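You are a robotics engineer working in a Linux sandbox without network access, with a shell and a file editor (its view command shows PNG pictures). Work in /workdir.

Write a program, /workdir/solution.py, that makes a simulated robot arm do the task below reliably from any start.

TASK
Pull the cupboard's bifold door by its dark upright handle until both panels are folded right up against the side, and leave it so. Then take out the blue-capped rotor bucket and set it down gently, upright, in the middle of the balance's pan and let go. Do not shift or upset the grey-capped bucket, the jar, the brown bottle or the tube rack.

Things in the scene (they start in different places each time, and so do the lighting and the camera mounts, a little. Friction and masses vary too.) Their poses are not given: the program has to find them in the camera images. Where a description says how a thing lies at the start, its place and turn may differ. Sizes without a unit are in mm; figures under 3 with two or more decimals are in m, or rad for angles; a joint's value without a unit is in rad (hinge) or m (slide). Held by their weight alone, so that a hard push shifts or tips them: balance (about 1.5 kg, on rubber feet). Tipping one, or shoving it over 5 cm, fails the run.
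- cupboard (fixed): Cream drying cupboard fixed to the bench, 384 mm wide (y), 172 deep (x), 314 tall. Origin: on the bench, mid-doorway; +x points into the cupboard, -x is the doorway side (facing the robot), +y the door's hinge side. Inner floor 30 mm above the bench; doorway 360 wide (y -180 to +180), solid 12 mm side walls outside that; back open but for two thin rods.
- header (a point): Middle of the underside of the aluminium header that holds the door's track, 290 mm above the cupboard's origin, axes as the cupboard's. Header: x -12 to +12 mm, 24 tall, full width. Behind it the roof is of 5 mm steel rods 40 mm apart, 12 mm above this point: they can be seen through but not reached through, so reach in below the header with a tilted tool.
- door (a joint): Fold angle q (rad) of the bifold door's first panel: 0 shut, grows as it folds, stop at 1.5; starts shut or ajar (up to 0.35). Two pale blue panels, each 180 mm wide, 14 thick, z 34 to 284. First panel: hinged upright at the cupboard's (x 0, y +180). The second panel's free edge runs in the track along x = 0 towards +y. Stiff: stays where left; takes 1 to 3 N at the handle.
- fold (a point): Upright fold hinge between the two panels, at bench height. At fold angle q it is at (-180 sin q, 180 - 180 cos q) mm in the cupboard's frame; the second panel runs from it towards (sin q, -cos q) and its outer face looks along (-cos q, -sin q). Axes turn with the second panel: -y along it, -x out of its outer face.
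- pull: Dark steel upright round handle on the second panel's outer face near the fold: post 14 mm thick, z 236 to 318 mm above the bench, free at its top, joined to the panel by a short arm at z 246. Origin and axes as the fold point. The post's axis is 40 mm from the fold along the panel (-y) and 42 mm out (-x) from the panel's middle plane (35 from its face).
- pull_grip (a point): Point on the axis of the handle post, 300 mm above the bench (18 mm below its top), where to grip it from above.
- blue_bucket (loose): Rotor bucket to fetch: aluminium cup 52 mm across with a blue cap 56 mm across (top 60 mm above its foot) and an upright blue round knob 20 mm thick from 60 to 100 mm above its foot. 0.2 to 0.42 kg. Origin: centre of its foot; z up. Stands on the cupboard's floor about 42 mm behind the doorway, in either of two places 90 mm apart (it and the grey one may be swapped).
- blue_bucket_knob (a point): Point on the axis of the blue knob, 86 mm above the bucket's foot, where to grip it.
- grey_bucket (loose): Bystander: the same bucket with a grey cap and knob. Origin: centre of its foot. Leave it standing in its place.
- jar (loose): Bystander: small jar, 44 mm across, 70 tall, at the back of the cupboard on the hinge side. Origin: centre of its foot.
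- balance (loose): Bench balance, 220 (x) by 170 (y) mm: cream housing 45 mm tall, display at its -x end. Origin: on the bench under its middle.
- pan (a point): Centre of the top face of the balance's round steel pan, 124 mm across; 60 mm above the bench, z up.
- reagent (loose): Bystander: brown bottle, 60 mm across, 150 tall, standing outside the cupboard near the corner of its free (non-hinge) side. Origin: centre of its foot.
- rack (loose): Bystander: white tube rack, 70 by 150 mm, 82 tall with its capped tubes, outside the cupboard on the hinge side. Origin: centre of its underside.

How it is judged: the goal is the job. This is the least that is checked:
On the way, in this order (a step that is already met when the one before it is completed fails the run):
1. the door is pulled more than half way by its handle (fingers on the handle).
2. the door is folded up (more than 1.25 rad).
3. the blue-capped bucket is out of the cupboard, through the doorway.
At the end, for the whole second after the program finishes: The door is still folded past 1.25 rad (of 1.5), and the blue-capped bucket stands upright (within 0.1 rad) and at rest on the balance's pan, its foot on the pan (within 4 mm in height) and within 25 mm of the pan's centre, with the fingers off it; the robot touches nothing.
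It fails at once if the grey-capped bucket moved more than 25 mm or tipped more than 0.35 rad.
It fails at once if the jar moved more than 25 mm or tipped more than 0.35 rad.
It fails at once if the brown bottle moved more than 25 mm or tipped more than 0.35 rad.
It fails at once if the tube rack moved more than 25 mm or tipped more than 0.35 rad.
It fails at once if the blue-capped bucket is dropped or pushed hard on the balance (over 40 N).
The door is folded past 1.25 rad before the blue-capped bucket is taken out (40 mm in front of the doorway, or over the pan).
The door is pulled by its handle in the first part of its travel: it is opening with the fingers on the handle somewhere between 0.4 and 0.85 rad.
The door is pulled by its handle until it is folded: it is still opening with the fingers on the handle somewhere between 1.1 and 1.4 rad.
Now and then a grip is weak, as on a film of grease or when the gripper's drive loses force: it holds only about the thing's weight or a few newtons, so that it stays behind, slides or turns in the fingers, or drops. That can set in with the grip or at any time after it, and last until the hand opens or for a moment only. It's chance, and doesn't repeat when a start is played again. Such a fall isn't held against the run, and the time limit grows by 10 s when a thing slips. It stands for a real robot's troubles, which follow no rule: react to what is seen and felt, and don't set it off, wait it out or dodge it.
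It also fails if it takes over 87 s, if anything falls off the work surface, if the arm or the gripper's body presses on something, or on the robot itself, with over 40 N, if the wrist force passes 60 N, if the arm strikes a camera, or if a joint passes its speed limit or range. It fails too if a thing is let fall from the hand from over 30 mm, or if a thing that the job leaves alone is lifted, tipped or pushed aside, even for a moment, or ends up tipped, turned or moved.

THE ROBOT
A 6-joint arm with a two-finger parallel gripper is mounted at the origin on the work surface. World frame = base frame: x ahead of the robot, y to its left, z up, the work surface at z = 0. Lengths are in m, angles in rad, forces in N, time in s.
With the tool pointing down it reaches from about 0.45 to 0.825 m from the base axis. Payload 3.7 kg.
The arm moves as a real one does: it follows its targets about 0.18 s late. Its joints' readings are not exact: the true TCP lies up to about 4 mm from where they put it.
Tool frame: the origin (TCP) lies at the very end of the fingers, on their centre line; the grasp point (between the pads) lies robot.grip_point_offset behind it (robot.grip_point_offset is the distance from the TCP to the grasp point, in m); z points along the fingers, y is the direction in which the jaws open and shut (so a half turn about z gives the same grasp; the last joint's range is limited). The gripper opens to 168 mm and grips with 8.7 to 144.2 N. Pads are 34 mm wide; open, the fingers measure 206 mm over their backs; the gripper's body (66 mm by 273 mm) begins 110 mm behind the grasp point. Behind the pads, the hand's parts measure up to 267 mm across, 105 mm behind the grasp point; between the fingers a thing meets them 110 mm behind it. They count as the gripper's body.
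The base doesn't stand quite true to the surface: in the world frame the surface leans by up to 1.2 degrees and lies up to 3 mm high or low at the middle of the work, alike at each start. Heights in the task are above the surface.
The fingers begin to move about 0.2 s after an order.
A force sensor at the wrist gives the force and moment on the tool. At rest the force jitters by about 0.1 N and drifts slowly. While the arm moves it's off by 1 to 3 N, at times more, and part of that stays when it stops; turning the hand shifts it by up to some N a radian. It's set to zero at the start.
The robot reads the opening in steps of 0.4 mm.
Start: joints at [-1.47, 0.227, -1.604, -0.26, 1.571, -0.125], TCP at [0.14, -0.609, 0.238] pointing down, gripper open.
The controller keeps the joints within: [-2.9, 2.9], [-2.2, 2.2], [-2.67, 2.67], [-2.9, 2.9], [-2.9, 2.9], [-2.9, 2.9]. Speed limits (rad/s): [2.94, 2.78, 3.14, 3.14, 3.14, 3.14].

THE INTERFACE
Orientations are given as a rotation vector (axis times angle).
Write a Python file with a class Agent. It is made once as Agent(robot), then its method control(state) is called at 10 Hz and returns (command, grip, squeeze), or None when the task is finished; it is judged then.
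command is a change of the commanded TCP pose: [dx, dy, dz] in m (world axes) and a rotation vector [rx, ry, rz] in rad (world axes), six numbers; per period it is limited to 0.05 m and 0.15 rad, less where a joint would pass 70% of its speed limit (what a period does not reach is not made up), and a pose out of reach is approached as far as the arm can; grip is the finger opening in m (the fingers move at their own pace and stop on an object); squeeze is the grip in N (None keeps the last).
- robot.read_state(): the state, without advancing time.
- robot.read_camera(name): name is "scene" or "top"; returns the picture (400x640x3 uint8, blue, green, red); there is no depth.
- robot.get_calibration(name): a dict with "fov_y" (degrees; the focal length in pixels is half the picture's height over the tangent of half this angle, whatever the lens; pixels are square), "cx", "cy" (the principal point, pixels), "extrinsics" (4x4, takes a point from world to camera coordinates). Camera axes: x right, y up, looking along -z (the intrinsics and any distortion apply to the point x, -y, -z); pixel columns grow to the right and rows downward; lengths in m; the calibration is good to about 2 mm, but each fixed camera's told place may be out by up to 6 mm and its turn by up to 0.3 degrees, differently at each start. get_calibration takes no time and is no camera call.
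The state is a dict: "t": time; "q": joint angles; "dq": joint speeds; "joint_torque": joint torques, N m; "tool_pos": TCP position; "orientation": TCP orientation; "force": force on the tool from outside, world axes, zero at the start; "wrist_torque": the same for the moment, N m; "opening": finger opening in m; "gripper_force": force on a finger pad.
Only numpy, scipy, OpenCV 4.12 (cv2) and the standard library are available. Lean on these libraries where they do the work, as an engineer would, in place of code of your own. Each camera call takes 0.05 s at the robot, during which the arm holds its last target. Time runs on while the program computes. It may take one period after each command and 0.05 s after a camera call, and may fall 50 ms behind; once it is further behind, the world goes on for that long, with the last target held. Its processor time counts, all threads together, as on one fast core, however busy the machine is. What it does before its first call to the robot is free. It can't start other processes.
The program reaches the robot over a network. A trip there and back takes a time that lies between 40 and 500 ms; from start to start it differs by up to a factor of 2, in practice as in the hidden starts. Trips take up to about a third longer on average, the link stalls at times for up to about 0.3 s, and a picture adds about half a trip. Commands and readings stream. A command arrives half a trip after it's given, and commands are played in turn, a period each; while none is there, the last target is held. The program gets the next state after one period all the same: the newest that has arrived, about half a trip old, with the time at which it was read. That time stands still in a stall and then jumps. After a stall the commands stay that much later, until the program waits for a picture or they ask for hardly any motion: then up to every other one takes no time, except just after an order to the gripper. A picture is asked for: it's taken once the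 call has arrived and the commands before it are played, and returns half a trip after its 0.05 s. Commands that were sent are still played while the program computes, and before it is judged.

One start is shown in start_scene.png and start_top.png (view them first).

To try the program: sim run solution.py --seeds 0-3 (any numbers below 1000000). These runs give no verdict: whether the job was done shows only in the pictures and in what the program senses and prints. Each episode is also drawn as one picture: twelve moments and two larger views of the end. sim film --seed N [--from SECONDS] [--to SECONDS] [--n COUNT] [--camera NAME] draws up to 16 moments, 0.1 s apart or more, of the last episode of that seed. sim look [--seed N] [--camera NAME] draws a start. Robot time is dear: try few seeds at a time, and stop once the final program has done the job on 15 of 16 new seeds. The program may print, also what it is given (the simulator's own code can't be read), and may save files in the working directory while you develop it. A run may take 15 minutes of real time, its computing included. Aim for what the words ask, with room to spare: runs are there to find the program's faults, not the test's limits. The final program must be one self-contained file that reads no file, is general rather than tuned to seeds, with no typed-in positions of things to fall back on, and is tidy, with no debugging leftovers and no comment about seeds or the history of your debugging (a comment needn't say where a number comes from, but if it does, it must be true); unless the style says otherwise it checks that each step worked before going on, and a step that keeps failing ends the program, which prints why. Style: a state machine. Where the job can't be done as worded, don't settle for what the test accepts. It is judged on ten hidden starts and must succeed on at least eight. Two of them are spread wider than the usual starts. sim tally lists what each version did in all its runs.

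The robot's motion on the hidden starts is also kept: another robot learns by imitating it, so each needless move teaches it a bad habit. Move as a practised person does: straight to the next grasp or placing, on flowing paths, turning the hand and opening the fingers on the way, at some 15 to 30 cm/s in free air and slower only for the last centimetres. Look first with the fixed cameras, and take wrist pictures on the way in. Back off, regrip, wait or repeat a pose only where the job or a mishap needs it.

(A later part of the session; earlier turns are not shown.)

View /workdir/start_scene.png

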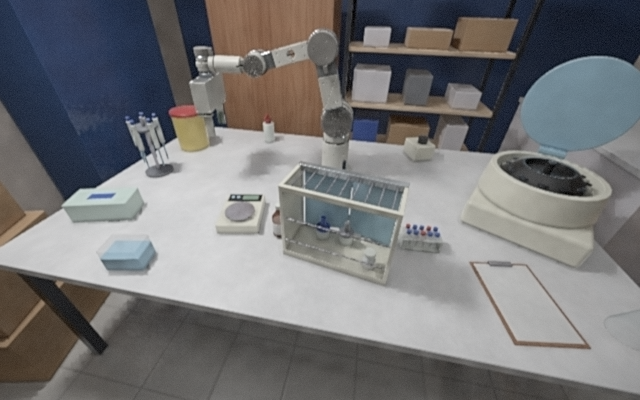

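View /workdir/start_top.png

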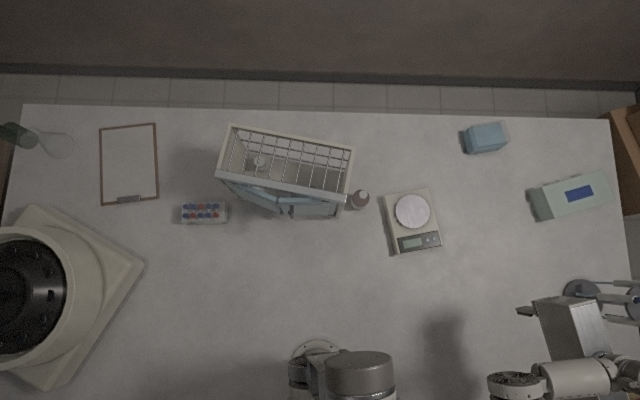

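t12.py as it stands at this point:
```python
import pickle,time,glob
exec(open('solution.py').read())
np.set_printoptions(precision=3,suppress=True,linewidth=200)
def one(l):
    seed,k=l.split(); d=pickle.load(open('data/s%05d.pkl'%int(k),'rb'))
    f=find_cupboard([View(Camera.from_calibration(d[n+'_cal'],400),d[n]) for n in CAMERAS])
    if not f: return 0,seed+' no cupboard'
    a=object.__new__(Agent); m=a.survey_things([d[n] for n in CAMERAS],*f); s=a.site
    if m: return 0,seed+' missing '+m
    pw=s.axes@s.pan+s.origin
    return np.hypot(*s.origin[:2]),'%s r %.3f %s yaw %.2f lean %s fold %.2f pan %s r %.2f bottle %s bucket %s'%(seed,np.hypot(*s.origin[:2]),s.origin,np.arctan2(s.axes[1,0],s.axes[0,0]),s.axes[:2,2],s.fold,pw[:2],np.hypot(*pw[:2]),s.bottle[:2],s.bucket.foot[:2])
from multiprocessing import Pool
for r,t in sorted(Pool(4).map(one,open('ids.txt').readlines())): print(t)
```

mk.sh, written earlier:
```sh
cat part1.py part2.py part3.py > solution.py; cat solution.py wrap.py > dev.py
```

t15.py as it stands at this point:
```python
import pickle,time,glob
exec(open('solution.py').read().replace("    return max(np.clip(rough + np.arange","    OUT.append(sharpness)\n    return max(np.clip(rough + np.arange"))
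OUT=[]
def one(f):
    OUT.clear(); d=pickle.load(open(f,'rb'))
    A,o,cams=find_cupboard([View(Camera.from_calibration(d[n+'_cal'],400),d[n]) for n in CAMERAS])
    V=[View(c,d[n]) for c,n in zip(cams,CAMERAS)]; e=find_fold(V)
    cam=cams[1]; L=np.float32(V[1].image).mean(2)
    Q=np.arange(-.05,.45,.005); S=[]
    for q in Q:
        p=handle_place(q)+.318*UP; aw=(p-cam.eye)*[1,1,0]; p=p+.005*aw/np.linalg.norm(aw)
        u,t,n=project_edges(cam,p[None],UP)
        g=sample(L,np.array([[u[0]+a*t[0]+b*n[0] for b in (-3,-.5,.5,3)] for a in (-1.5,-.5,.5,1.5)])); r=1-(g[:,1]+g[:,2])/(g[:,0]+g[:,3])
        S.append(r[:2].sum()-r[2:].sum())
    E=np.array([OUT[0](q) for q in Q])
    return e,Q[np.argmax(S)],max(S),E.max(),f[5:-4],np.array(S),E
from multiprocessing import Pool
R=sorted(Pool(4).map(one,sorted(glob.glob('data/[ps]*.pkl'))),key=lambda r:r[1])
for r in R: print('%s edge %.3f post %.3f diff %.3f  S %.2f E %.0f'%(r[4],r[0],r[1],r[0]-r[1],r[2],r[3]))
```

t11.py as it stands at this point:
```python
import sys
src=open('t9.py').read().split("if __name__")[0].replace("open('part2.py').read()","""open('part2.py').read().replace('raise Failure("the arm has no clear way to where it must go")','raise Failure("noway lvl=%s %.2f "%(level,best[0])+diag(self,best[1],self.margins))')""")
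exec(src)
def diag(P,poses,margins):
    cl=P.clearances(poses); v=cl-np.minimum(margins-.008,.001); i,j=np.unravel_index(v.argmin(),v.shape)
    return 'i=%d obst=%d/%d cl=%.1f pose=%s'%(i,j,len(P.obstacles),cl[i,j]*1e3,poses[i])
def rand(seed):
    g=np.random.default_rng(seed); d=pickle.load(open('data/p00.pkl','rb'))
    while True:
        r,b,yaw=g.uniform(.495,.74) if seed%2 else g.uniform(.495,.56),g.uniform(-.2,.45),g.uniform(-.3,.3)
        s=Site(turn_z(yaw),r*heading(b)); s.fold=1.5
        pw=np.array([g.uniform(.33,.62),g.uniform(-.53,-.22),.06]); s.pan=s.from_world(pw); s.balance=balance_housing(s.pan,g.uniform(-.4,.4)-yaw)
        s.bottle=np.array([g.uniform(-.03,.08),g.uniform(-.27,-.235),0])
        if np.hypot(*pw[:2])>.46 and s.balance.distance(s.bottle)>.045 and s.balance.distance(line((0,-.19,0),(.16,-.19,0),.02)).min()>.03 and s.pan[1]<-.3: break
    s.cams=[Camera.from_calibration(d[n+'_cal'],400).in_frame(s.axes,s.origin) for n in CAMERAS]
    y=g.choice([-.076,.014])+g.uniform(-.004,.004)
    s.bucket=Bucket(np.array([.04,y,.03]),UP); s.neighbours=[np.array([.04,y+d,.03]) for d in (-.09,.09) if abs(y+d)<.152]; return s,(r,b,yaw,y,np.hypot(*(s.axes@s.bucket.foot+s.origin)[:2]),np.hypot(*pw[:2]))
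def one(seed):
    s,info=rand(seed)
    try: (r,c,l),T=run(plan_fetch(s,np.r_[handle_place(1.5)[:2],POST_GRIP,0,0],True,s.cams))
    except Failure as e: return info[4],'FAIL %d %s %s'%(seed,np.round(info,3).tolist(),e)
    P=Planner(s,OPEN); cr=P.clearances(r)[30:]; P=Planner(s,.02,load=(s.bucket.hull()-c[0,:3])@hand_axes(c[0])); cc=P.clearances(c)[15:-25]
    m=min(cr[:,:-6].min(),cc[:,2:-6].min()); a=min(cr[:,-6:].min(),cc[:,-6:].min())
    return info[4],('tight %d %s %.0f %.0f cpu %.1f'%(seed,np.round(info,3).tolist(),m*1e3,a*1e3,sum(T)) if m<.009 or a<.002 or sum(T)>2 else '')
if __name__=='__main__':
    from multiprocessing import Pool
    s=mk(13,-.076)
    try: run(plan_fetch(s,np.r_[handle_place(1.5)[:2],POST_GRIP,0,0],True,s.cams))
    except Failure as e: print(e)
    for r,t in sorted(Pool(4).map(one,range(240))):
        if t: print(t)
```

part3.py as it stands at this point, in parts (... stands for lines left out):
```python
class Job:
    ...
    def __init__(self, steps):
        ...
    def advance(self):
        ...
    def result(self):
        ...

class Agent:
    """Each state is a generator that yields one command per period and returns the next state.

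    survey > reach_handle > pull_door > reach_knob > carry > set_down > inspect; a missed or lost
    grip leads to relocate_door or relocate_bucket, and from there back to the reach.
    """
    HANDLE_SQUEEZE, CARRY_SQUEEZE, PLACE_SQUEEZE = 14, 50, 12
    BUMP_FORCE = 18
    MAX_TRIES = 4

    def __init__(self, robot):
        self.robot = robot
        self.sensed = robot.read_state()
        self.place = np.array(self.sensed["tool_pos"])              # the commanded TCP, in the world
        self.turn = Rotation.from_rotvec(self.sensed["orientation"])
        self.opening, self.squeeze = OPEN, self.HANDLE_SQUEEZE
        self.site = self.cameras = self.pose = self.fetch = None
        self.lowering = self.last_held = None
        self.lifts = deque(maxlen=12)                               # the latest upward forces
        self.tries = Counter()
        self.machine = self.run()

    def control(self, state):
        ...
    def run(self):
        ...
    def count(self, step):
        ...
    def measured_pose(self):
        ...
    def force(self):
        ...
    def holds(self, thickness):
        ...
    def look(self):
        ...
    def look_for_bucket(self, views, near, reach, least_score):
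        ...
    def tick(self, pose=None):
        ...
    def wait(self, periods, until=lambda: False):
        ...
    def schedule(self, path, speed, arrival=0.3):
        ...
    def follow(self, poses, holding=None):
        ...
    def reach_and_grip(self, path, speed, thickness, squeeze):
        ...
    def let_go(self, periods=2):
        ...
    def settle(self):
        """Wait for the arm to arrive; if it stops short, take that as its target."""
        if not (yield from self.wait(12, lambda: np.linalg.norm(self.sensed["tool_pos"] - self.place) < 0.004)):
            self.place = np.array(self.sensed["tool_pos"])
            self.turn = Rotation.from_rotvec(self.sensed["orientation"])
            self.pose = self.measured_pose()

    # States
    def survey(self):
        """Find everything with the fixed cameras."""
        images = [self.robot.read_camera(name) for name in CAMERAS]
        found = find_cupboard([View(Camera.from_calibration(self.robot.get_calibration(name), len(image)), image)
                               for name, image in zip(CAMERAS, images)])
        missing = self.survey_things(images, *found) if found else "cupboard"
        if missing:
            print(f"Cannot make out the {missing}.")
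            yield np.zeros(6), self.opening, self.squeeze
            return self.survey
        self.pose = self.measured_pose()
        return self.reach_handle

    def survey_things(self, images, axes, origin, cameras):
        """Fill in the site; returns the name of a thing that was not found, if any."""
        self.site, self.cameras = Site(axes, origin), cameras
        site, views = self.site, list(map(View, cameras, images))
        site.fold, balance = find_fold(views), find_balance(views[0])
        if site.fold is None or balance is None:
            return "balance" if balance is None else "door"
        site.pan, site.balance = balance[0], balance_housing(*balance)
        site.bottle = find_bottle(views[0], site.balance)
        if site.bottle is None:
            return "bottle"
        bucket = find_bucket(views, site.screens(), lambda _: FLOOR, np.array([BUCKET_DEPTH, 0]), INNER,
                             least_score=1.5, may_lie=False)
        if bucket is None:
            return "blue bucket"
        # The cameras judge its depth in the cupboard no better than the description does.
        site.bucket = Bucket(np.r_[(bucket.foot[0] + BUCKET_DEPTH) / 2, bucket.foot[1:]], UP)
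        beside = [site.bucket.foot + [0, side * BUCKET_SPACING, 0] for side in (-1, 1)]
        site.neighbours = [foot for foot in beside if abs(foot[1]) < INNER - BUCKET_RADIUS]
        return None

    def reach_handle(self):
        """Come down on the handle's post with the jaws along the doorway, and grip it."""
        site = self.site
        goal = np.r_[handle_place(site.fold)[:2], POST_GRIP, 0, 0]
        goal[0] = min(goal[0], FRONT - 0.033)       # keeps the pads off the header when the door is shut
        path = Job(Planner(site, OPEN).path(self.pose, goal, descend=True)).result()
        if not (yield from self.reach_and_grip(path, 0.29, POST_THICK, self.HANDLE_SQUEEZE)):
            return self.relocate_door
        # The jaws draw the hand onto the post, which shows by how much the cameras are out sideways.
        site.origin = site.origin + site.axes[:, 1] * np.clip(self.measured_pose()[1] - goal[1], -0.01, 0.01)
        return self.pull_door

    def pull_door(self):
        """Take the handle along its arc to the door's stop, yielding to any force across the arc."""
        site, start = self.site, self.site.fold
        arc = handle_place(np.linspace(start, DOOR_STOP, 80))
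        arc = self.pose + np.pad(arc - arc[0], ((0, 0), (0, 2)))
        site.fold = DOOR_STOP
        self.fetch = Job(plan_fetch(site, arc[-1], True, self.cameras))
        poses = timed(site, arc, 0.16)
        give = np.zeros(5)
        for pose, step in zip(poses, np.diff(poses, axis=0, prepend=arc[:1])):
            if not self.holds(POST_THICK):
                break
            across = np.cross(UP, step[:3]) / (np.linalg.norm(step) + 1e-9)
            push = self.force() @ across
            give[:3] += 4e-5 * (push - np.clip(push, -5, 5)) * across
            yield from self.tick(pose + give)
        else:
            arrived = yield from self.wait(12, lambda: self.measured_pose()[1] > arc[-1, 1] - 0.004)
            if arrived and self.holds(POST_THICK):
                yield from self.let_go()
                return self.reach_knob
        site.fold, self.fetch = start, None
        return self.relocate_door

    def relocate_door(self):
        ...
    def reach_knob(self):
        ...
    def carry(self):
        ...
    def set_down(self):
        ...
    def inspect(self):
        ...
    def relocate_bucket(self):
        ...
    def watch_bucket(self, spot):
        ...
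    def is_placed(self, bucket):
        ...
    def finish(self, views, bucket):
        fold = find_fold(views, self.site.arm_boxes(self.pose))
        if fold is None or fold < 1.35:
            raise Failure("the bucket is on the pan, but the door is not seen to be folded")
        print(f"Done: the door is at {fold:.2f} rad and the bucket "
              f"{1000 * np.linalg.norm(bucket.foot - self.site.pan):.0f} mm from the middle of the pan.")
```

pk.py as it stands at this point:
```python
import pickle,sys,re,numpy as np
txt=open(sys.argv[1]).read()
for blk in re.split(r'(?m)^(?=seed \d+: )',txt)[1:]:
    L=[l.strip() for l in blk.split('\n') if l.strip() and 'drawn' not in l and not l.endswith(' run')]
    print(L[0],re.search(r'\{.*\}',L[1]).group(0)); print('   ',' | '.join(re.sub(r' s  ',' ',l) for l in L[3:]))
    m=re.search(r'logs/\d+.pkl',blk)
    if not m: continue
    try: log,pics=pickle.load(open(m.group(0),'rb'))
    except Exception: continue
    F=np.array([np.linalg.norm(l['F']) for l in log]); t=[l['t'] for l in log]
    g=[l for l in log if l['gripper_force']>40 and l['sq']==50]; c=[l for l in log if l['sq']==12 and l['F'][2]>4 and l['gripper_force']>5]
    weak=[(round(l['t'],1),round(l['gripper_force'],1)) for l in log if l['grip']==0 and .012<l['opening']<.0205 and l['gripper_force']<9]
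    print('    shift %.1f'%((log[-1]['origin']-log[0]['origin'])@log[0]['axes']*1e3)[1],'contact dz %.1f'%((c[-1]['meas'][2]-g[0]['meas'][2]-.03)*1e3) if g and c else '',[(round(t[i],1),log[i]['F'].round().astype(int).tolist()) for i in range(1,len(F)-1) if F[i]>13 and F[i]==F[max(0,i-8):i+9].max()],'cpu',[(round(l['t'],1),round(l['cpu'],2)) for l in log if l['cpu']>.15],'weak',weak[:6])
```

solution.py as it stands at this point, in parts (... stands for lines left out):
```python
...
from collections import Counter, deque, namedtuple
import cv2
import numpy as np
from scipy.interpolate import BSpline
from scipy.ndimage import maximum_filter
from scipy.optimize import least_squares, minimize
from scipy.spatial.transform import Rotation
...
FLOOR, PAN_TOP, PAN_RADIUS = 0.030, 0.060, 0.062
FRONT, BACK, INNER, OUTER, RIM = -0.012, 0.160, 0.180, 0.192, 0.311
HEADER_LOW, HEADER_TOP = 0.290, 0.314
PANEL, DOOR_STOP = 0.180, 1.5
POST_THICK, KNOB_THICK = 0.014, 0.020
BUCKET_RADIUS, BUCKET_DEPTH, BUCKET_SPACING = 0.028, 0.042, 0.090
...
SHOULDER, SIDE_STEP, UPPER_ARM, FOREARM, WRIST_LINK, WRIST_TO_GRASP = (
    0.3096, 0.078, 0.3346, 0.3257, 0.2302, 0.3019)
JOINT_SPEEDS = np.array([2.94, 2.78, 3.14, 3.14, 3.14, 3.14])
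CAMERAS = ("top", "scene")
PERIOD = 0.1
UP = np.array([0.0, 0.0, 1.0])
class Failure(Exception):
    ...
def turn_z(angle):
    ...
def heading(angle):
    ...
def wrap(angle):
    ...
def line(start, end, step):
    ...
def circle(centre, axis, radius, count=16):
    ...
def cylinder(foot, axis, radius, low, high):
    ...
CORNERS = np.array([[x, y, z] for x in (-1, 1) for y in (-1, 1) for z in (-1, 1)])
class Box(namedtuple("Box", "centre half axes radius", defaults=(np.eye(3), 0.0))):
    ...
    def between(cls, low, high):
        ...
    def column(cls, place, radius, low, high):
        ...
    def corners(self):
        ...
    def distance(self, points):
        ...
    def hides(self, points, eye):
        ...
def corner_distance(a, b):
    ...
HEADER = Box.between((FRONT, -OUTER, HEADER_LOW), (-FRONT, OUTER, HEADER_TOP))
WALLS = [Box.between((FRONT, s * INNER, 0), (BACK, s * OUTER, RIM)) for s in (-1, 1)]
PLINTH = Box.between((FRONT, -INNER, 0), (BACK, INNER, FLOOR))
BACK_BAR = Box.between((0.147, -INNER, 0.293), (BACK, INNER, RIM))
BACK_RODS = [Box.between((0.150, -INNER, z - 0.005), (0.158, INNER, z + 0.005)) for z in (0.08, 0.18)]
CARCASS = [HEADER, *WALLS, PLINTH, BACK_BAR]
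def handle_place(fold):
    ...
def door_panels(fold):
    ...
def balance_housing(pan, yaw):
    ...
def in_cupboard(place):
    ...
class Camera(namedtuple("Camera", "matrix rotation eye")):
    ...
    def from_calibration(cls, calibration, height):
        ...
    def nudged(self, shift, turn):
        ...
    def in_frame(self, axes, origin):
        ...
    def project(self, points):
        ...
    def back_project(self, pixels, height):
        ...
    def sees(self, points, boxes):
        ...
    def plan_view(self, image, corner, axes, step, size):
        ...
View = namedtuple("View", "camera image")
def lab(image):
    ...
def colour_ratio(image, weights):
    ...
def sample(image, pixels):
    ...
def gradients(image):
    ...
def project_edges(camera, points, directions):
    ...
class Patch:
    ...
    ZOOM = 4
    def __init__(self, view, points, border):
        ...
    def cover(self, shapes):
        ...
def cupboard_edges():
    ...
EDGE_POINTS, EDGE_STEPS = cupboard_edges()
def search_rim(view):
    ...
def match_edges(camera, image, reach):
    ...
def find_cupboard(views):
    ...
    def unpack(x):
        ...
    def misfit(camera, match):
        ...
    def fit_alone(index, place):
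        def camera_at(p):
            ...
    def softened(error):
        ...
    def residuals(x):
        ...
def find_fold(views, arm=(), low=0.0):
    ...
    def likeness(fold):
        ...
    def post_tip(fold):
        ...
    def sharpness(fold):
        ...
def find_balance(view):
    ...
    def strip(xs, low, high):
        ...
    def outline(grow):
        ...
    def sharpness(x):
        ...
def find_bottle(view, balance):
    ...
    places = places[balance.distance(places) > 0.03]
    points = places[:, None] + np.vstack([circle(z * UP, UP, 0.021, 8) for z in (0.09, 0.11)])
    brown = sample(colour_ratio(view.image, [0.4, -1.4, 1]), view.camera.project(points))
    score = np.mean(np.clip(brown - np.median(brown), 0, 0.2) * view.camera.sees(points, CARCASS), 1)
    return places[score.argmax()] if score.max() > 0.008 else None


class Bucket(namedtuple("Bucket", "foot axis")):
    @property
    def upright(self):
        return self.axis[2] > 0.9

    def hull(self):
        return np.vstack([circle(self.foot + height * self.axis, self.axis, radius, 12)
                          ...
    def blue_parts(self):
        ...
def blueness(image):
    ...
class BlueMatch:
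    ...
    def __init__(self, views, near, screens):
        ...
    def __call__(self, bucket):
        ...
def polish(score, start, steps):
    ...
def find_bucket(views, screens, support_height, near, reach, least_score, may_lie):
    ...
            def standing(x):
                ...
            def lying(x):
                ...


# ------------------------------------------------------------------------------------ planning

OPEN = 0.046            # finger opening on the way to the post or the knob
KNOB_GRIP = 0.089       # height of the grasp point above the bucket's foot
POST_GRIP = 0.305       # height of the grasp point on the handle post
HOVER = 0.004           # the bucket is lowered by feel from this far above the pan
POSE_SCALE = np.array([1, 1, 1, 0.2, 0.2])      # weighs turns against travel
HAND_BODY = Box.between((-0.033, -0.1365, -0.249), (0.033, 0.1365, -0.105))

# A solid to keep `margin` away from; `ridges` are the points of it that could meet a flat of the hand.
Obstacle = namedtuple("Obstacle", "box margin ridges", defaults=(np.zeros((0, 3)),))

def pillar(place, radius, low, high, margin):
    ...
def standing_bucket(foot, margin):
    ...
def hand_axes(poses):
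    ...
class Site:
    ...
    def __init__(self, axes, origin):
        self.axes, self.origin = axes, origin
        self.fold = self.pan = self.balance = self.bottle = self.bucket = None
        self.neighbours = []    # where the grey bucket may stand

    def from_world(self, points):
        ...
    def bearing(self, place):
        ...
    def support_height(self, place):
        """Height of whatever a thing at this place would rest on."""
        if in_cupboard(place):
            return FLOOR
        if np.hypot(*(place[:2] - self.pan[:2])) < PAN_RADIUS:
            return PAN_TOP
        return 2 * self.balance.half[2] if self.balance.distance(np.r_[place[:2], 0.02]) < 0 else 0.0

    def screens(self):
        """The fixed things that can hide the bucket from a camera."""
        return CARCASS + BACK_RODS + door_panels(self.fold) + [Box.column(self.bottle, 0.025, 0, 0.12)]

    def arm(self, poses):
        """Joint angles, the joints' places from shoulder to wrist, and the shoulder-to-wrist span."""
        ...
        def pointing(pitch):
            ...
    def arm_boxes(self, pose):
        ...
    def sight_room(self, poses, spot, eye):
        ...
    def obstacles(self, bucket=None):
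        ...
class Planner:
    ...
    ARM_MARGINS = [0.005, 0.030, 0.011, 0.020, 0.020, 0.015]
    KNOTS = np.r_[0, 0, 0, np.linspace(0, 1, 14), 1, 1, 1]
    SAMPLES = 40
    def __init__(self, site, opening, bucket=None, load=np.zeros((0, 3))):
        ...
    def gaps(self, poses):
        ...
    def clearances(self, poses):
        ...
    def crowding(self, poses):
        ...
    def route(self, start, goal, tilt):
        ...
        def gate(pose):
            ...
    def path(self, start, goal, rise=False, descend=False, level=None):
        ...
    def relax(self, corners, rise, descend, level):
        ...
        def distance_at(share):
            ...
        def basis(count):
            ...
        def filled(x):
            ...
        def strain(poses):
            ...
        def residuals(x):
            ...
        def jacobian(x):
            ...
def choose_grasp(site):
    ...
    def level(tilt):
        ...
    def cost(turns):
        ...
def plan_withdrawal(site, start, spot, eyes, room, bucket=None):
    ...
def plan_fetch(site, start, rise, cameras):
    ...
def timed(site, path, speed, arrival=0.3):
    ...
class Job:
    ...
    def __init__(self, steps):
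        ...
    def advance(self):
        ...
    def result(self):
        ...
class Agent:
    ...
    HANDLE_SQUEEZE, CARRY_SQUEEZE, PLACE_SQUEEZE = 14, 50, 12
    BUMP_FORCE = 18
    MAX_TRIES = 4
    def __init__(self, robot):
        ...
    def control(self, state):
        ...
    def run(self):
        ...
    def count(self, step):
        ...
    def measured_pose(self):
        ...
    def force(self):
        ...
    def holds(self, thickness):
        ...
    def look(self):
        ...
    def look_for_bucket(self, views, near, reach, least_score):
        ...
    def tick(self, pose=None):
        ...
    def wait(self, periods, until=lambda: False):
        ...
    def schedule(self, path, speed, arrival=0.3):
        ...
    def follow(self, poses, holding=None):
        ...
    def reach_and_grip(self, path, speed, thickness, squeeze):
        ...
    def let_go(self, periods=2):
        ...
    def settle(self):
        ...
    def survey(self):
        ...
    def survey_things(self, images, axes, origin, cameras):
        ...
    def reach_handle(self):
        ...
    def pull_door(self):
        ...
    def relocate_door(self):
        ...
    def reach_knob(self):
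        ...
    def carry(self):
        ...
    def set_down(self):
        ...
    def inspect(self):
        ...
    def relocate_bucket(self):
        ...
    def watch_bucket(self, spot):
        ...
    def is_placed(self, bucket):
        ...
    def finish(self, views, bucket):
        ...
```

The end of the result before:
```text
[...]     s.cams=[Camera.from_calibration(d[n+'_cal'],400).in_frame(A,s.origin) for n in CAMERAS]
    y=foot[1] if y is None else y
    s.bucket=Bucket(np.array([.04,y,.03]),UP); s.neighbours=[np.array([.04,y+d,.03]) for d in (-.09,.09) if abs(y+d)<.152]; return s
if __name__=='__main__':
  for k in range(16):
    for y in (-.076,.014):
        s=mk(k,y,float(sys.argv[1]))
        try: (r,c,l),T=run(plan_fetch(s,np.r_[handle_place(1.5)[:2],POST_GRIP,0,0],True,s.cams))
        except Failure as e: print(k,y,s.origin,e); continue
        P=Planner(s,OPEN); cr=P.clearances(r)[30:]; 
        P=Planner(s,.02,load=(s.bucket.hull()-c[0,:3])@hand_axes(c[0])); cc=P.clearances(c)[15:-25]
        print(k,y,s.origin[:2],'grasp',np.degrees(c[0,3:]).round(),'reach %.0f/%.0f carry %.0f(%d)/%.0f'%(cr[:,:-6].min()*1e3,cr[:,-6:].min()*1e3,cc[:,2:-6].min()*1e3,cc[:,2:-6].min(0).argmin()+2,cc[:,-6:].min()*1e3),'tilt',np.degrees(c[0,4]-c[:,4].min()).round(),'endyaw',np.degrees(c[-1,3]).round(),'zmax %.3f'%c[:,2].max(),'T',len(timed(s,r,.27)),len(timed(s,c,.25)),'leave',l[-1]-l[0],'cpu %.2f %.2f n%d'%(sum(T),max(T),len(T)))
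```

```bash
cd /workdir && cat > t15.py <<'E'
import pickle,glob
exec(open('solution.py').read())
def one(f):
    d=pickle.load(open(f,'rb'))
    A,o,cams=find_cupboard([View(Camera.from_calibration(d[n+'_cal'],400),d[n]) for n in CAMERAS])
    return f,A,o,[tuple(c) for c in cams],d['top'],d['scene']
from multiprocessing import Pool
R=Pool(4).map(one,sorted(glob.glob('data/[ps]*.pkl')))
pickle.dump(R,open('regs.pkl','wb'))
ims=[]
for f,A,o,cams,top,sc in R:
    c=Camera(*cams[0]); corner=np.array([-.25,.14,.08])
    im=c.plan_view(top,corner,np.eye(3),.001,(240,260)); im=np.uint8(np.clip(im*(130/im.mean()),0,255))
    cv2.polylines(im,[cv2.convexHull(np.int32((door_panels(1.5)[0].corners()-corner)[:,:2]*1000))],True,(0,255,0))
    cv2.putText(im,f[5:-4],(2,255),0,.4,(0,255,255)); ims.append(im)
cv2.imwrite('b.png',np.vstack([np.hstack(ims[i:i+8]) for i in range(0,56,8)]))
E
OMP_NUM_THREADS=1 python3 t15.py; grep -E "31917|20028|22007" ids.txt
```

View /workdir/b.png

```text
25 31917
```

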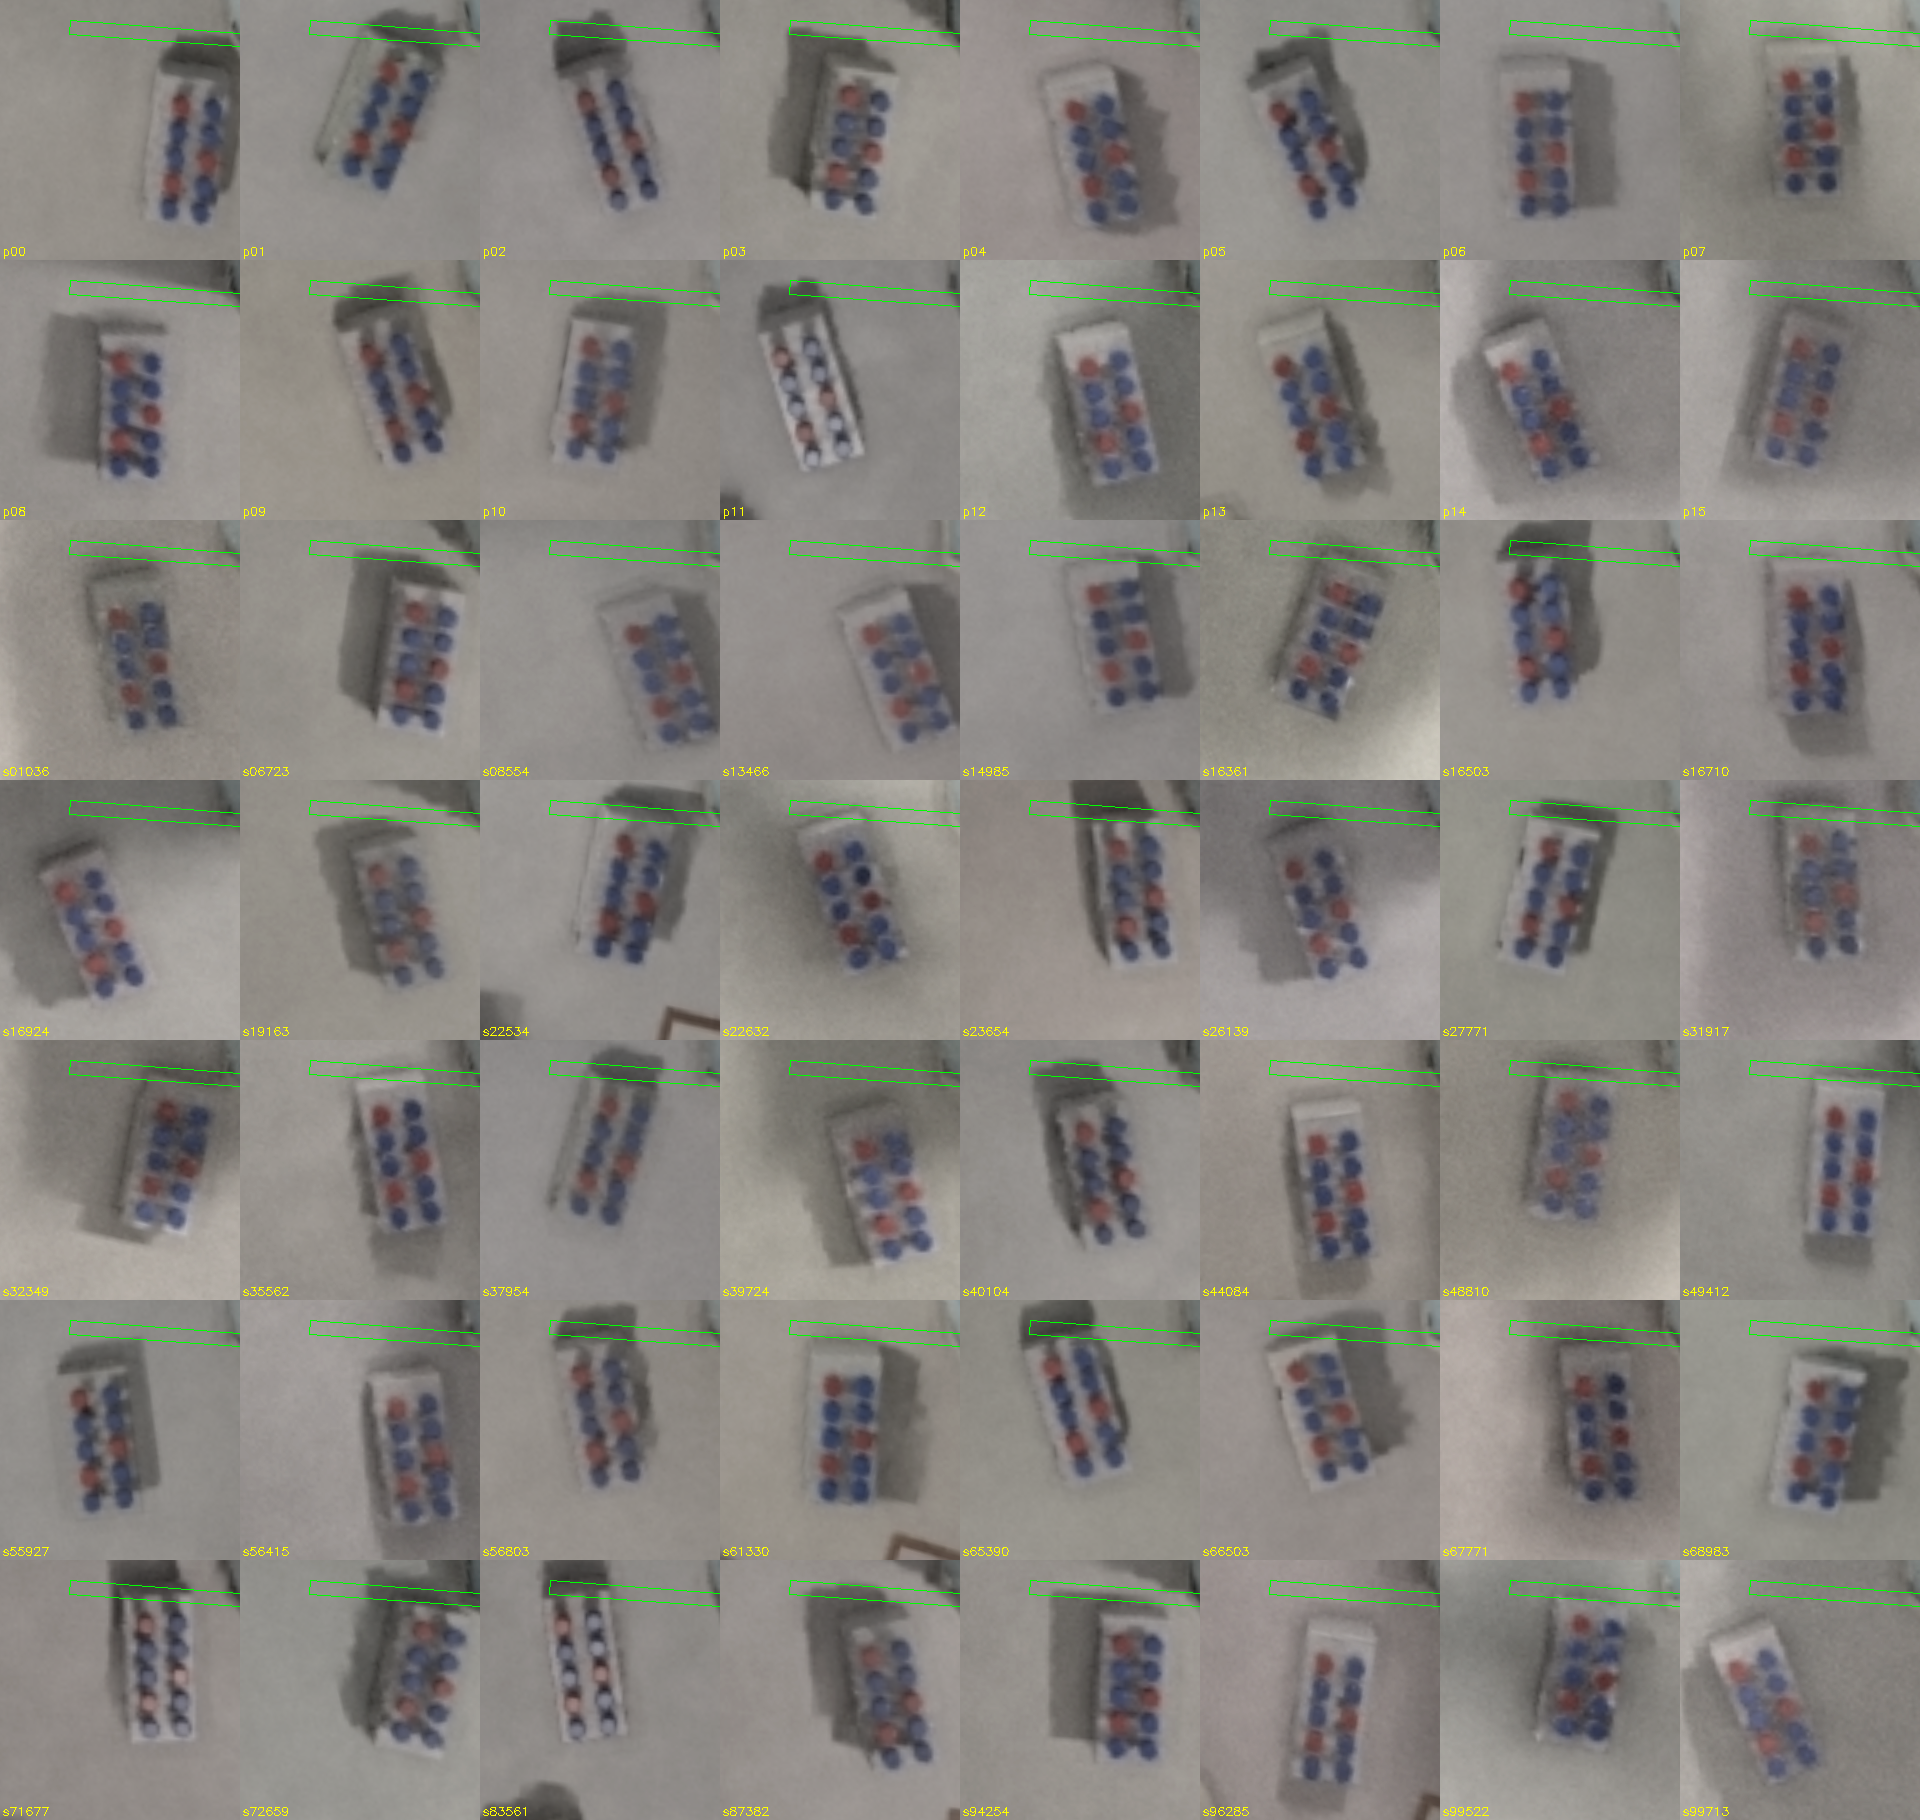

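```bash
cd /workdir && cat > t16.py <<'E'
import pickle,time
exec(open('solution.py').read())
np.set_printoptions(precision=1,suppress=True,linewidth=200)
R=pickle.load(open('regs.pkl','rb')); ims=[]; P=[]
for f,A,o,cams,top,sc in R:
    view=View(Camera(*cams[0]),top); t=time.process_time()
    grid=np.mgrid[-1:2:2,-2:3,0:1].reshape(3,-1).T
    signs=-np.ones(10); signs[[0,3,7]]=1
    warmth=cv2.GaussianBlur(colour_ratio(view.image,[-1,0,1]),(0,0),1.2); warmth-=np.median(warmth)
    def like(places,yaw,pitch=(.016,.027)):
        return sample(warmth,view.camera.project(places[:,None]+grid*[*pitch,0]@turn_z(yaw).T))@signs/10
    places=np.mgrid[-.22:.04:.005,.19:.38:.005,.08:.09].reshape(3,-1).T
    yaws=np.arange(-.8,.81,.1); S=np.array([like(places,y) for y in yaws]); i,j=np.unravel_index(S.argmax(),S.shape)
    s,x=polish(lambda x:like(np.r_[x[:2],.08][None],x[2],x[3:])[0],np.r_[places[j,:2],yaws[i],.016,.027],[.003,.003,.05,.001,.001])
    box=Box(np.r_[x[:2],.04],np.array([.035,.075,.04]),turn_z(x[2]))
    gap=door_panels(1.5)[0].distance(box.corners()[1::2]).min(); c=box.corners()[1::2]
    gap=((c-door_panels(1.5)[0].centre)@door_panels(1.5)[0].axes[:,0]).max(); gap=-gap-.007
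    far=S[:,np.linalg.norm(places-places[j],axis=1)>.015].max()
    P.append(x); print(f[5:-4],'%.3f %.3f'%(s,far),x*[1e3,1e3,57.3,1e3,1e3],'gap %.1f'%(gap*1e3),'%.3f'%(time.process_time()-t))
print(np.mean(P,0)*1e3,np.min(P,0)*1e3,np.max(P,0)*1e3)
E
OMP_NUM_THREADS=1 python3 t16.py
```

```text
p00 0.340 0.137 [-58.9 299.8   7.1  16.1  26.2] gap 39.9 0.039
p01 0.367 0.147 [-104.5  264.8   21.3   15.8   25.7] gap 3.0 0.035
p02 0.234 0.100 [-112.7  284.9  -18.6   16.    25.7] gap 22.9 0.036
p03 0.253 0.103 [-113.8  289.6    9.    15.5   26.2] gap 32.6 0.026
p04 0.311 0.129 [-109.1  297.9  -12.7   15.6   26. ] gap 36.4 0.025
p05 0.322 0.130 [-136.6  294.7  -21.9   16.    26.3] gap 34.3 0.025
p06 0.288 0.116 [-148.8  294.1   -2.6   15.7   26. ] gap 38.8 0.025
p07 0.339 0.134 [-120.8  270.8   -2.1   16.1   25.9] gap 13.8 0.024
p08 0.359 0.147 [-114.8  295.     0.5   15.7   26.1] gap 38.8 0.025
p09 0.284 0.115 [-88.6 278.4 -18.7  15.8  25.7] gap 14.7 0.025
p10 0.263 0.111 [-131.7  280.3    8.1   15.8   25.9] gap 25.1 0.026
p11 0.116 0.056 [-157.8  280.6  -17.7   16.1   26.2] gap 21.9 0.024
p12 0.304 0.124 [-94.8 294.  -12.7  15.9  25.8] gap 31.5 0.025
p13 0.368 0.157 [-136.8  291.7  -17.    15.8   26. ] gap 31.5 0.025
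p14 0.330 0.133 [-145.4  294.2  -21.5   15.8   25.9] gap 34.4 0.026
p15 0.242 0.099 [-126.5  281.8   14.2   16.1   26.1] gap 23.6 0.025
s01036 0.246 0.101 [-107.1  286.2   -9.9   16.1   25.9] gap 25.3 0.024
s06723 0.274 0.111 [-66.7 285.8   8.6  15.3  26. ] gap 25.7 0.025
s08554 0.254 0.111 [-62.7 298.7 -19.1  15.8  26. ] gap 33.1 0.026
s13466 0.249 0.101 [-64.7 298.1 -21.1  15.8  26. ] gap 32.6 0.025
s14985 0.280 0.117 [-88.  263.  -11.3  16.1  26.1] gap 0.4 0.025
s16361 0.315 0.129 [-116.6  267.2   22.1   15.7   26.3] gap 6.1 0.026
s16503 0.339 0.137 [-150.6  258.4   -6.4   15.5   26. ] gap 1.8 0.025
s16710 0.375 0.149 [-114.3  268.2   -1.2   16.1   25.9] gap 11.1 0.024
s16924 0.296 0.119 [-150.5  294.   -22.5   15.8   25.9] gap 34.6 0.025
s19163 0.191 0.082 [-84.2 281.3 -14.2  15.8  26. ] gap 17.8 0.024
s22534 0.331 0.133 [-100.6  259.8   12.5   16.    25.7] gap 0.4 0.025
s22632 0.348 0.143 [-114.3  265.   -19.    15.8   25.9] gap 3.2 0.025
s23654 0.287 0.117 [-70.7 258.1  -6.8  15.8  25.9] gap -4.3 0.025
s26139 0.258 0.108 [-124.   273.7  -19.    16.    26.2] gap 12.6 0.025
s27771 0.332 0.140 [-138.7  262.8   14.2   16.1   25.9] gap 5.5 0.024
s31917 0.201 0.080 [-101.6  254.4   -4.1   15.8   26.2] gap -4.8 0.024
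s32349 0.307 0.125 [-78.5 264.2  12.5  15.7  25.9] gap 3.2 0.026
s35562 0.341 0.136 [-84.4 264.2  -9.9  16.   25.9] gap 1.7 0.025
s37954 0.234 0.094 [-120.2  260.9   16.8   15.9   26.1] gap 1.3 0.026
s39724 0.317 0.133 [-77.5 295.4 -15.3  16.   26. ] gap 31.2 0.026
s40104 0.248 0.104 [-100.9  280.3  -10.6   15.6   25.8] gap 18.8 0.025
s44084 0.392 0.154 [-110.9  294.2   -6.6   15.9   26. ] gap 34.6 0.025
s48810 0.249 0.102 [-114.1  253.9    8.3   15.8   26.1] gap -2.6 0.025
s49412 0.373 0.157 [-82.3 270.4   3.8  16.   25.9] gap 13.8 0.025
s55927 0.306 0.124 [-147.9  288.9   -7.1   16.3   26. ] gap 31.8 0.024
s56415 0.268 0.109 [-70.3 297.1  -8.1  16.   25.9] gap 34.1 0.024
s56803 0.231 0.093 [-124.2  263.4  -10.2   15.8   25.9] gap 3.6 0.026
s61330 0.409 0.165 [-123.6  278.4    2.4   15.6   26. ] gap 23.9 0.025
s65390 0.341 0.142 [-127.   252.6  -17.5   16.1   26. ] gap -8.3 0.024
s66503 0.331 0.135 [-122.2  257.5  -17.4   15.7   26.2] gap -3.7 0.024
s67771 0.326 0.127 [-86.2 277.5  -5.4  15.9  26.1] gap 16.6 0.024
s68983 0.378 0.148 [-108.5  284.6   10.8   15.7   26. ] gap 26.4 0.024
s71677 0.159 0.082 [-87.4 254.1  -2.2  16.1  26.4] gap -5.2 0.025
s72659 0.224 0.108 [-62.8 264.   12.3  15.6  26. ] gap 1.9 0.025
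s83561 0.133 0.084 [-144.9  251.7   -7.8   15.9   27.1] gap -5.8 0.025
s87382 0.222 0.091 [-74.1 284.5 -11.8  15.6  26. ] gap 20.8 0.025
s94254 0.342 0.136 [-75.5 276.7   2.9  15.6  26.1] gap 19.1 0.024
s96285 0.281 0.118 [-116.8  298.     6.8   15.9   26.2] gap 42.4 0.025
s99522 0.354 0.149 [-101.5  257.9    8.6   15.7   25.9] gap 0.3 0.026
s99713 0.266 0.114 [-158.   293.5  -22.3   15.7   25.9] gap 34.7 0.025
[-108.2  277.3  -77.6   15.9   26. ] [-158.   251.7 -392.3   15.3   25.7] [-58.9 299.8 385.1  16.3  27.1]
```

```bash
cd /workdir && python3 - <<'E'
s=open('part1.py').read()
s=s.replace('''class Bucket(namedtuple("Bucket", "foot axis")):''','''def find_rack(view):
    """The tube rack as a box, from the pattern of its three red and seven blue caps."""
    caps = np.mgrid[-1:2:2, -2:3, 1:2].reshape(3, -1).T * [0.016, 0.026, 0.080]
    red = np.where(np.isin(np.arange(10), (0, 3, 7)), 0.1, -0.1)
    warmth = cv2.GaussianBlur(colour_ratio(view.image, [-1, 0, 1]), (0, 0), 1.2)
    warmth -= np.median(warmth)

    def likeness(places, yaw):
        return sample(warmth, view.camera.project(places[:, None] + caps @ turn_z(yaw).T)) @ red

    places = np.mgrid[-0.24:0.06:0.006, 0.19:0.40:0.006, 0:1].reshape(3, -1).T
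    yaw = max(np.arange(-0.9, 0.91, 0.1), key=lambda yaw: likeness(places, yaw).max())
    score, x = polish(lambda x: likeness(np.r_[x[:2], 0][None], x[2])[0],
                      np.r_[places[likeness(places, yaw).argmax(), :2], yaw], [0.003, 0.003, 0.05])
    return Box(np.r_[x[:2], 0.041], np.array([0.035, 0.075, 0.041]), turn_z(x[2])) if score > 0.05 else None


class Bucket(namedtuple("Bucket", "foot axis")):''')
open('part1.py','w').write(s)
s=open('part2.py').read()
s=s.replace('''        self.fold = self.pan = self.balance = self.bottle = self.bucket = None
''','''        self.fold = self.pan = self.balance = self.bottle = self.rack = self.bucket = None
''')
s=s.replace('''    def screens(self):''','''    def full_fold(self):
        """How far to fold the door: to its stop, or to just short of the tube rack if that is in its way."""
        corners = self.rack.corners()[[1, 3, 7, 5, 1]]
        outline = np.linspace(corners[:-1], corners[1:], 30)
        folds = np.linspace(LEAST_FOLD, DOOR_STOP, 41)
        gaps = np.minimum.accumulate([door_panels(fold)[0].distance(outline).min() for fold in folds])
        if gaps[0] < -0.002:
            raise Failure("the door cannot be folded without shifting the tube rack")
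        return folds[gaps > 0.005].max(initial=LEAST_FOLD)

    def screens(self):''')
s=s.replace('''HOVER = 0.004 ''','''LEAST_FOLD = 1.30       # the door counts as folded from here on
HOVER = 0.003 ''')
open('part2.py','w').write(s)
E
sh mk.sh
cat > t17.py <<'E'
import pickle
exec(open('solution.py').read())
out=[]
for f,A,o,cams,top,sc in pickle.load(open('regs.pkl','rb')):
    s=Site(A,o); s.rack=find_rack(View(Camera(*cams[0]),top)); out.append((round(s.full_fold(),3),f[5:-4]))
print([(float(a),b) for a,b in sorted(out)[:28]])
g=np.random.default_rng(0)
for w in (1,1.5):
    F=[]
    for i in range(1000):
        s.rack=Box(np.array([-.11+w*g.uniform(-.05,.05),.275+w*g.uniform(-.025,.025),.041]),np.array([.035,.075,.041]),turn_z(w*g.uniform(-.4,.4)))
        try: F.append(s.full_fold())
        except Failure: F.append(0)
    F=np.array(F); print(w,[(t,np.mean(F<t)) for t in (1,1.301,1.35,1.4,1.45,1.499)])
E
OMP_NUM_THREADS=1 python3 t17.py
for f in 1.3 1.36 1.42; do echo == $f; sed -e "s/s.fold=1.5/s.fold=$f/; s/handle_place(1.5)/handle_place($f)/g" t11.py > t11b.py; OMP_NUM_THREADS=1 python3 t11b.py > o_$f.txt; grep -c FAIL o_$f.txt; grep -c tight o_$f.txt; done; grep FAIL o_1.36.txt | head -20; grep FAIL o_1.42.txt | head
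```

```text
[(1.3, 's23654'), (1.3, 's71677'), (1.365, 's31917'), (1.385, 's65390'), (1.4, 's83561'), (1.42, 's66503'), (1.43, 's14985'), (1.44, 's48810'), (1.445, 's35562'), (1.455, 's22534'), (1.46, 's72659'), (1.46, 's99522'), (1.47, 's16503'), (1.47, 's37954'), (1.48, 'p01'), (1.48, 's22632'), (1.48, 's32349'), (1.485, 's56803'), (1.5, 'p00'), (1.5, 'p02'), (1.5, 'p03'), (1.5, 'p04'), (1.5, 'p05'), (1.5, 'p06'), (1.5, 'p07'), (1.5, 'p08'), (1.5, 'p09'), (1.5, 'p10')]
1 [(1, np.float64(0.003)), (1.301, np.float64(0.034)), (1.35, np.float64(0.053)), (1.4, np.float64(0.102)), (1.45, np.float64(0.179)), (1.499, np.float64(0.284))]
1.5 [(1, np.float64(0.086)), (1.301, np.float64(0.139)), (1.35, np.float64(0.188)), (1.4, np.float64(0.258)), (1.45, np.float64(0.312)), (1.499, np.float64(0.381))]
== 1.3
89
61
== 1.36
7
72
== 1.42
1
31
FAIL 34 [0.495, 0.367, -0.154, -0.072, 0.501, 0.643] noway lvl=0.7360226486710598 -0.13 i=0 obst=1/14 cl=-0.0 pose=[ 0.04 -0.07  0.12 -0.22  0.74]
FAIL 150 [0.495, 0.405, 0.171, -0.077, 0.523, 0.532] noway lvl=0.7484241582911638 -0.23 i=0 obst=1/14 cl=-0.0 pose=[ 0.04 -0.08  0.12 -0.24  0.75]
FAIL 126 [0.495, 0.412, -0.26, 0.011, 0.534, 0.787] there is no room for the hand at the bucket's knob
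FAIL 53 [0.498, 0.267, -0.101, 0.016, 0.541, 0.78] there is no room for the hand at the bucket's knob
FAIL 214 [0.501, 0.074, -0.271, 0.016, 0.544, 0.706] there is no room for the hand at the bucket's knob
FAIL 54 [0.509, 0.137, -0.252, 0.017, 0.553, 0.708] there is no room for the hand at the bucket's knob
FAIL 58 [0.515, 0.372, -0.154, 0.017, 0.558, 0.473] there is no room for the hand at the bucket's knob
FAIL 53 [0.498, 0.267, -0.101, 0.016, 0.541, 0.78] there is no room for the hand at the bucket's knob
```

```bash
cd /workdir && python3 - <<'E'
s=open('part2.py').read()
a=s.index("        folds = np.linspace(LEAST_FOLD"); b=s.index("    def screens")
s=s[:a]+'''        folds = np.linspace(LEAST_FOLD, DOOR_STOP, 41)
        gaps = np.minimum.accumulate([door_panels(fold)[0].distance(outline).min() for fold in folds])
        # The less the door folds, the less room the hand has, so the less of a gap is asked for.
        clear = gaps > np.interp(folds, [LEAST_FOLD, 1.36, 1.45], [-0.001, 0.001, 0.004])
        if not clear.any():
            raise Failure("the door cannot be folded without shifting the tube rack")
        return folds[clear].max()

'''+s[b:]
open('part2.py','w').write(s)
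s=open('part3.py').read()
s=s.replace('''        site.bottle = find_bottle(views[0], site.balance)
        if site.bottle is None:
            return "bottle"
''','''        site.bottle, site.rack = find_bottle(views[0], site.balance), find_rack(views[0])
        if site.bottle is None or site.rack is None:
            return "bottle" if site.bottle is None else "tube rack"
''')
s=s.replace('''        self.pose = self.measured_pose()
        return self.reach_handle
''','''        self.full_fold = self.site.full_fold()
        if self.full_fold < DOOR_STOP:
            print(f"The tube rack lets the door fold to {self.full_fold:.2f} rad only.")
        self.pose = self.measured_pose()
        return self.reach_handle
''')
s=s.replace("self.lowering = self.last_held = None","self.full_fold = self.lowering = self.last_held = None")
s=s.replace('''        site.origin = site.origin + site.axes[:, 1] * np.clip(self.measured_pose()[1] - goal[1], -0.01, 0.01)
''','''        slack = np.sign(self.force()[1]) * max(self.sensed["opening"] - POST_THICK, 0) / 2
        site.origin = site.origin + site.axes[:, 1] * np.clip(self.measured_pose()[1] + slack - goal[1], -0.01, 0.01)
''')
s=s.replace('''along its arc to the door's stop, yielding''','''along its arc until the door is folded, yielding''')
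s=s.replace("np.linspace(start, DOOR_STOP, 80)","np.linspace(start, self.full_fold, 80)").replace("        site.fold = DOOR_STOP\n","        site.fold = self.full_fold\n")
s=s.replace("if fold is None or fold < 1.35:","if fold is None or fold < max(self.full_fold - 0.1, LEAST_FOLD - 0.04):")
s=s.replace("= 14, 50, 12","= 12, 50, 12")
open('part3.py','w').write(s)
s=open('pk.py').read()
s=s.replace("if l['sq']==12 and l['F'][2]>4","if l['sq']==12 and l['pose'][2]<.2 and l['F'][2]>4")
open('pk.py','w').write(s)
E
sh mk.sh; OMP_NUM_THREADS=1 python3 t17.py; grep -E "23654|71677|65390|83561|31917" ids.txt; OMP_NUM_THREADS=1 python3 t12.py | grep -E "^($(grep -E "23654|71677|65390|83561|31917" ids.txt | cut -d' ' -f1 | paste -sd'|')) "
```

```text
[(1.365, 's71677'), (1.37, 's23654'), (1.4, 's31917'), (1.405, 's65390'), (1.415, 's83561'), (1.435, 's66503'), (1.445, 's14985'), (1.45, 's48810'), (1.46, 's35562'), (1.465, 's22534'), (1.465, 's99522'), (1.47, 's72659'), (1.475, 's37954'), (1.48, 's16503'), (1.49, 'p01'), (1.49, 's22632'), (1.49, 's32349'), (1.495, 's56803'), (1.5, 'p00'), (1.5, 'p02'), (1.5, 'p03'), (1.5, 'p04'), (1.5, 'p05'), (1.5, 'p06'), (1.5, 'p07'), (1.5, 'p08'), (1.5, 'p09'), (1.5, 'p10')]
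1 [(1, np.float64(0.006)), (1.301, np.float64(0.007)), (1.35, np.float64(0.018)), (1.4, np.float64(0.064)), (1.45, np.float64(0.162)), (1.499, np.float64(0.258))]
1.5 [(1, np.float64(0.09)), (1.301, np.float64(0.093)), (1.35, np.float64(0.132)), (1.4, np.float64(0.214)), (1.45, np.float64(0.304)), (1.499, np.float64(0.37))]
24 71677
25 31917
32 83561
37 65390
48 23654
32 r 0.514 [0.48  0.182 0.002] yaw -0.07 lean [ 0.003 -0.01 ] fold 0.23 pan [ 0.449 -0.263] r 0.52 bottle [-0.025 -0.25 ] bucket [ 0.044 -0.073]
24 r 0.574 [ 0.552  0.155 -0.001] yaw 0.00 lean [ 0.008 -0.009] fold 0.21 pan [ 0.523 -0.463] r 0.70 bottle [ 0.045 -0.25 ] bucket [ 0.041 -0.072]
48 r 0.602 [ 0.602  0.023 -0.002] yaw 0.08 lean [ 0.006 -0.008] fold 0.22 pan [ 0.406 -0.358] r 0.54 bottle [ 0.03 -0.25] bucket [ 0.042 -0.073]
37 r 0.613 [ 0.613 -0.028  0.   ] yaw 0.08 lean [ 0.002 -0.006] fold 0.10 pan [ 0.418 -0.362] r 0.55 bottle [ 0.    -0.235] bucket [ 0.037 -0.067]
25 r 0.636 [ 0.631  0.082 -0.004] yaw -0.05 lean [ 0.001 -0.011] fold 0.02 pan [ 0.357 -0.285] r 0.46 bottle [ 0.03  -0.245] bucket [ 0.037 -0.073]
```

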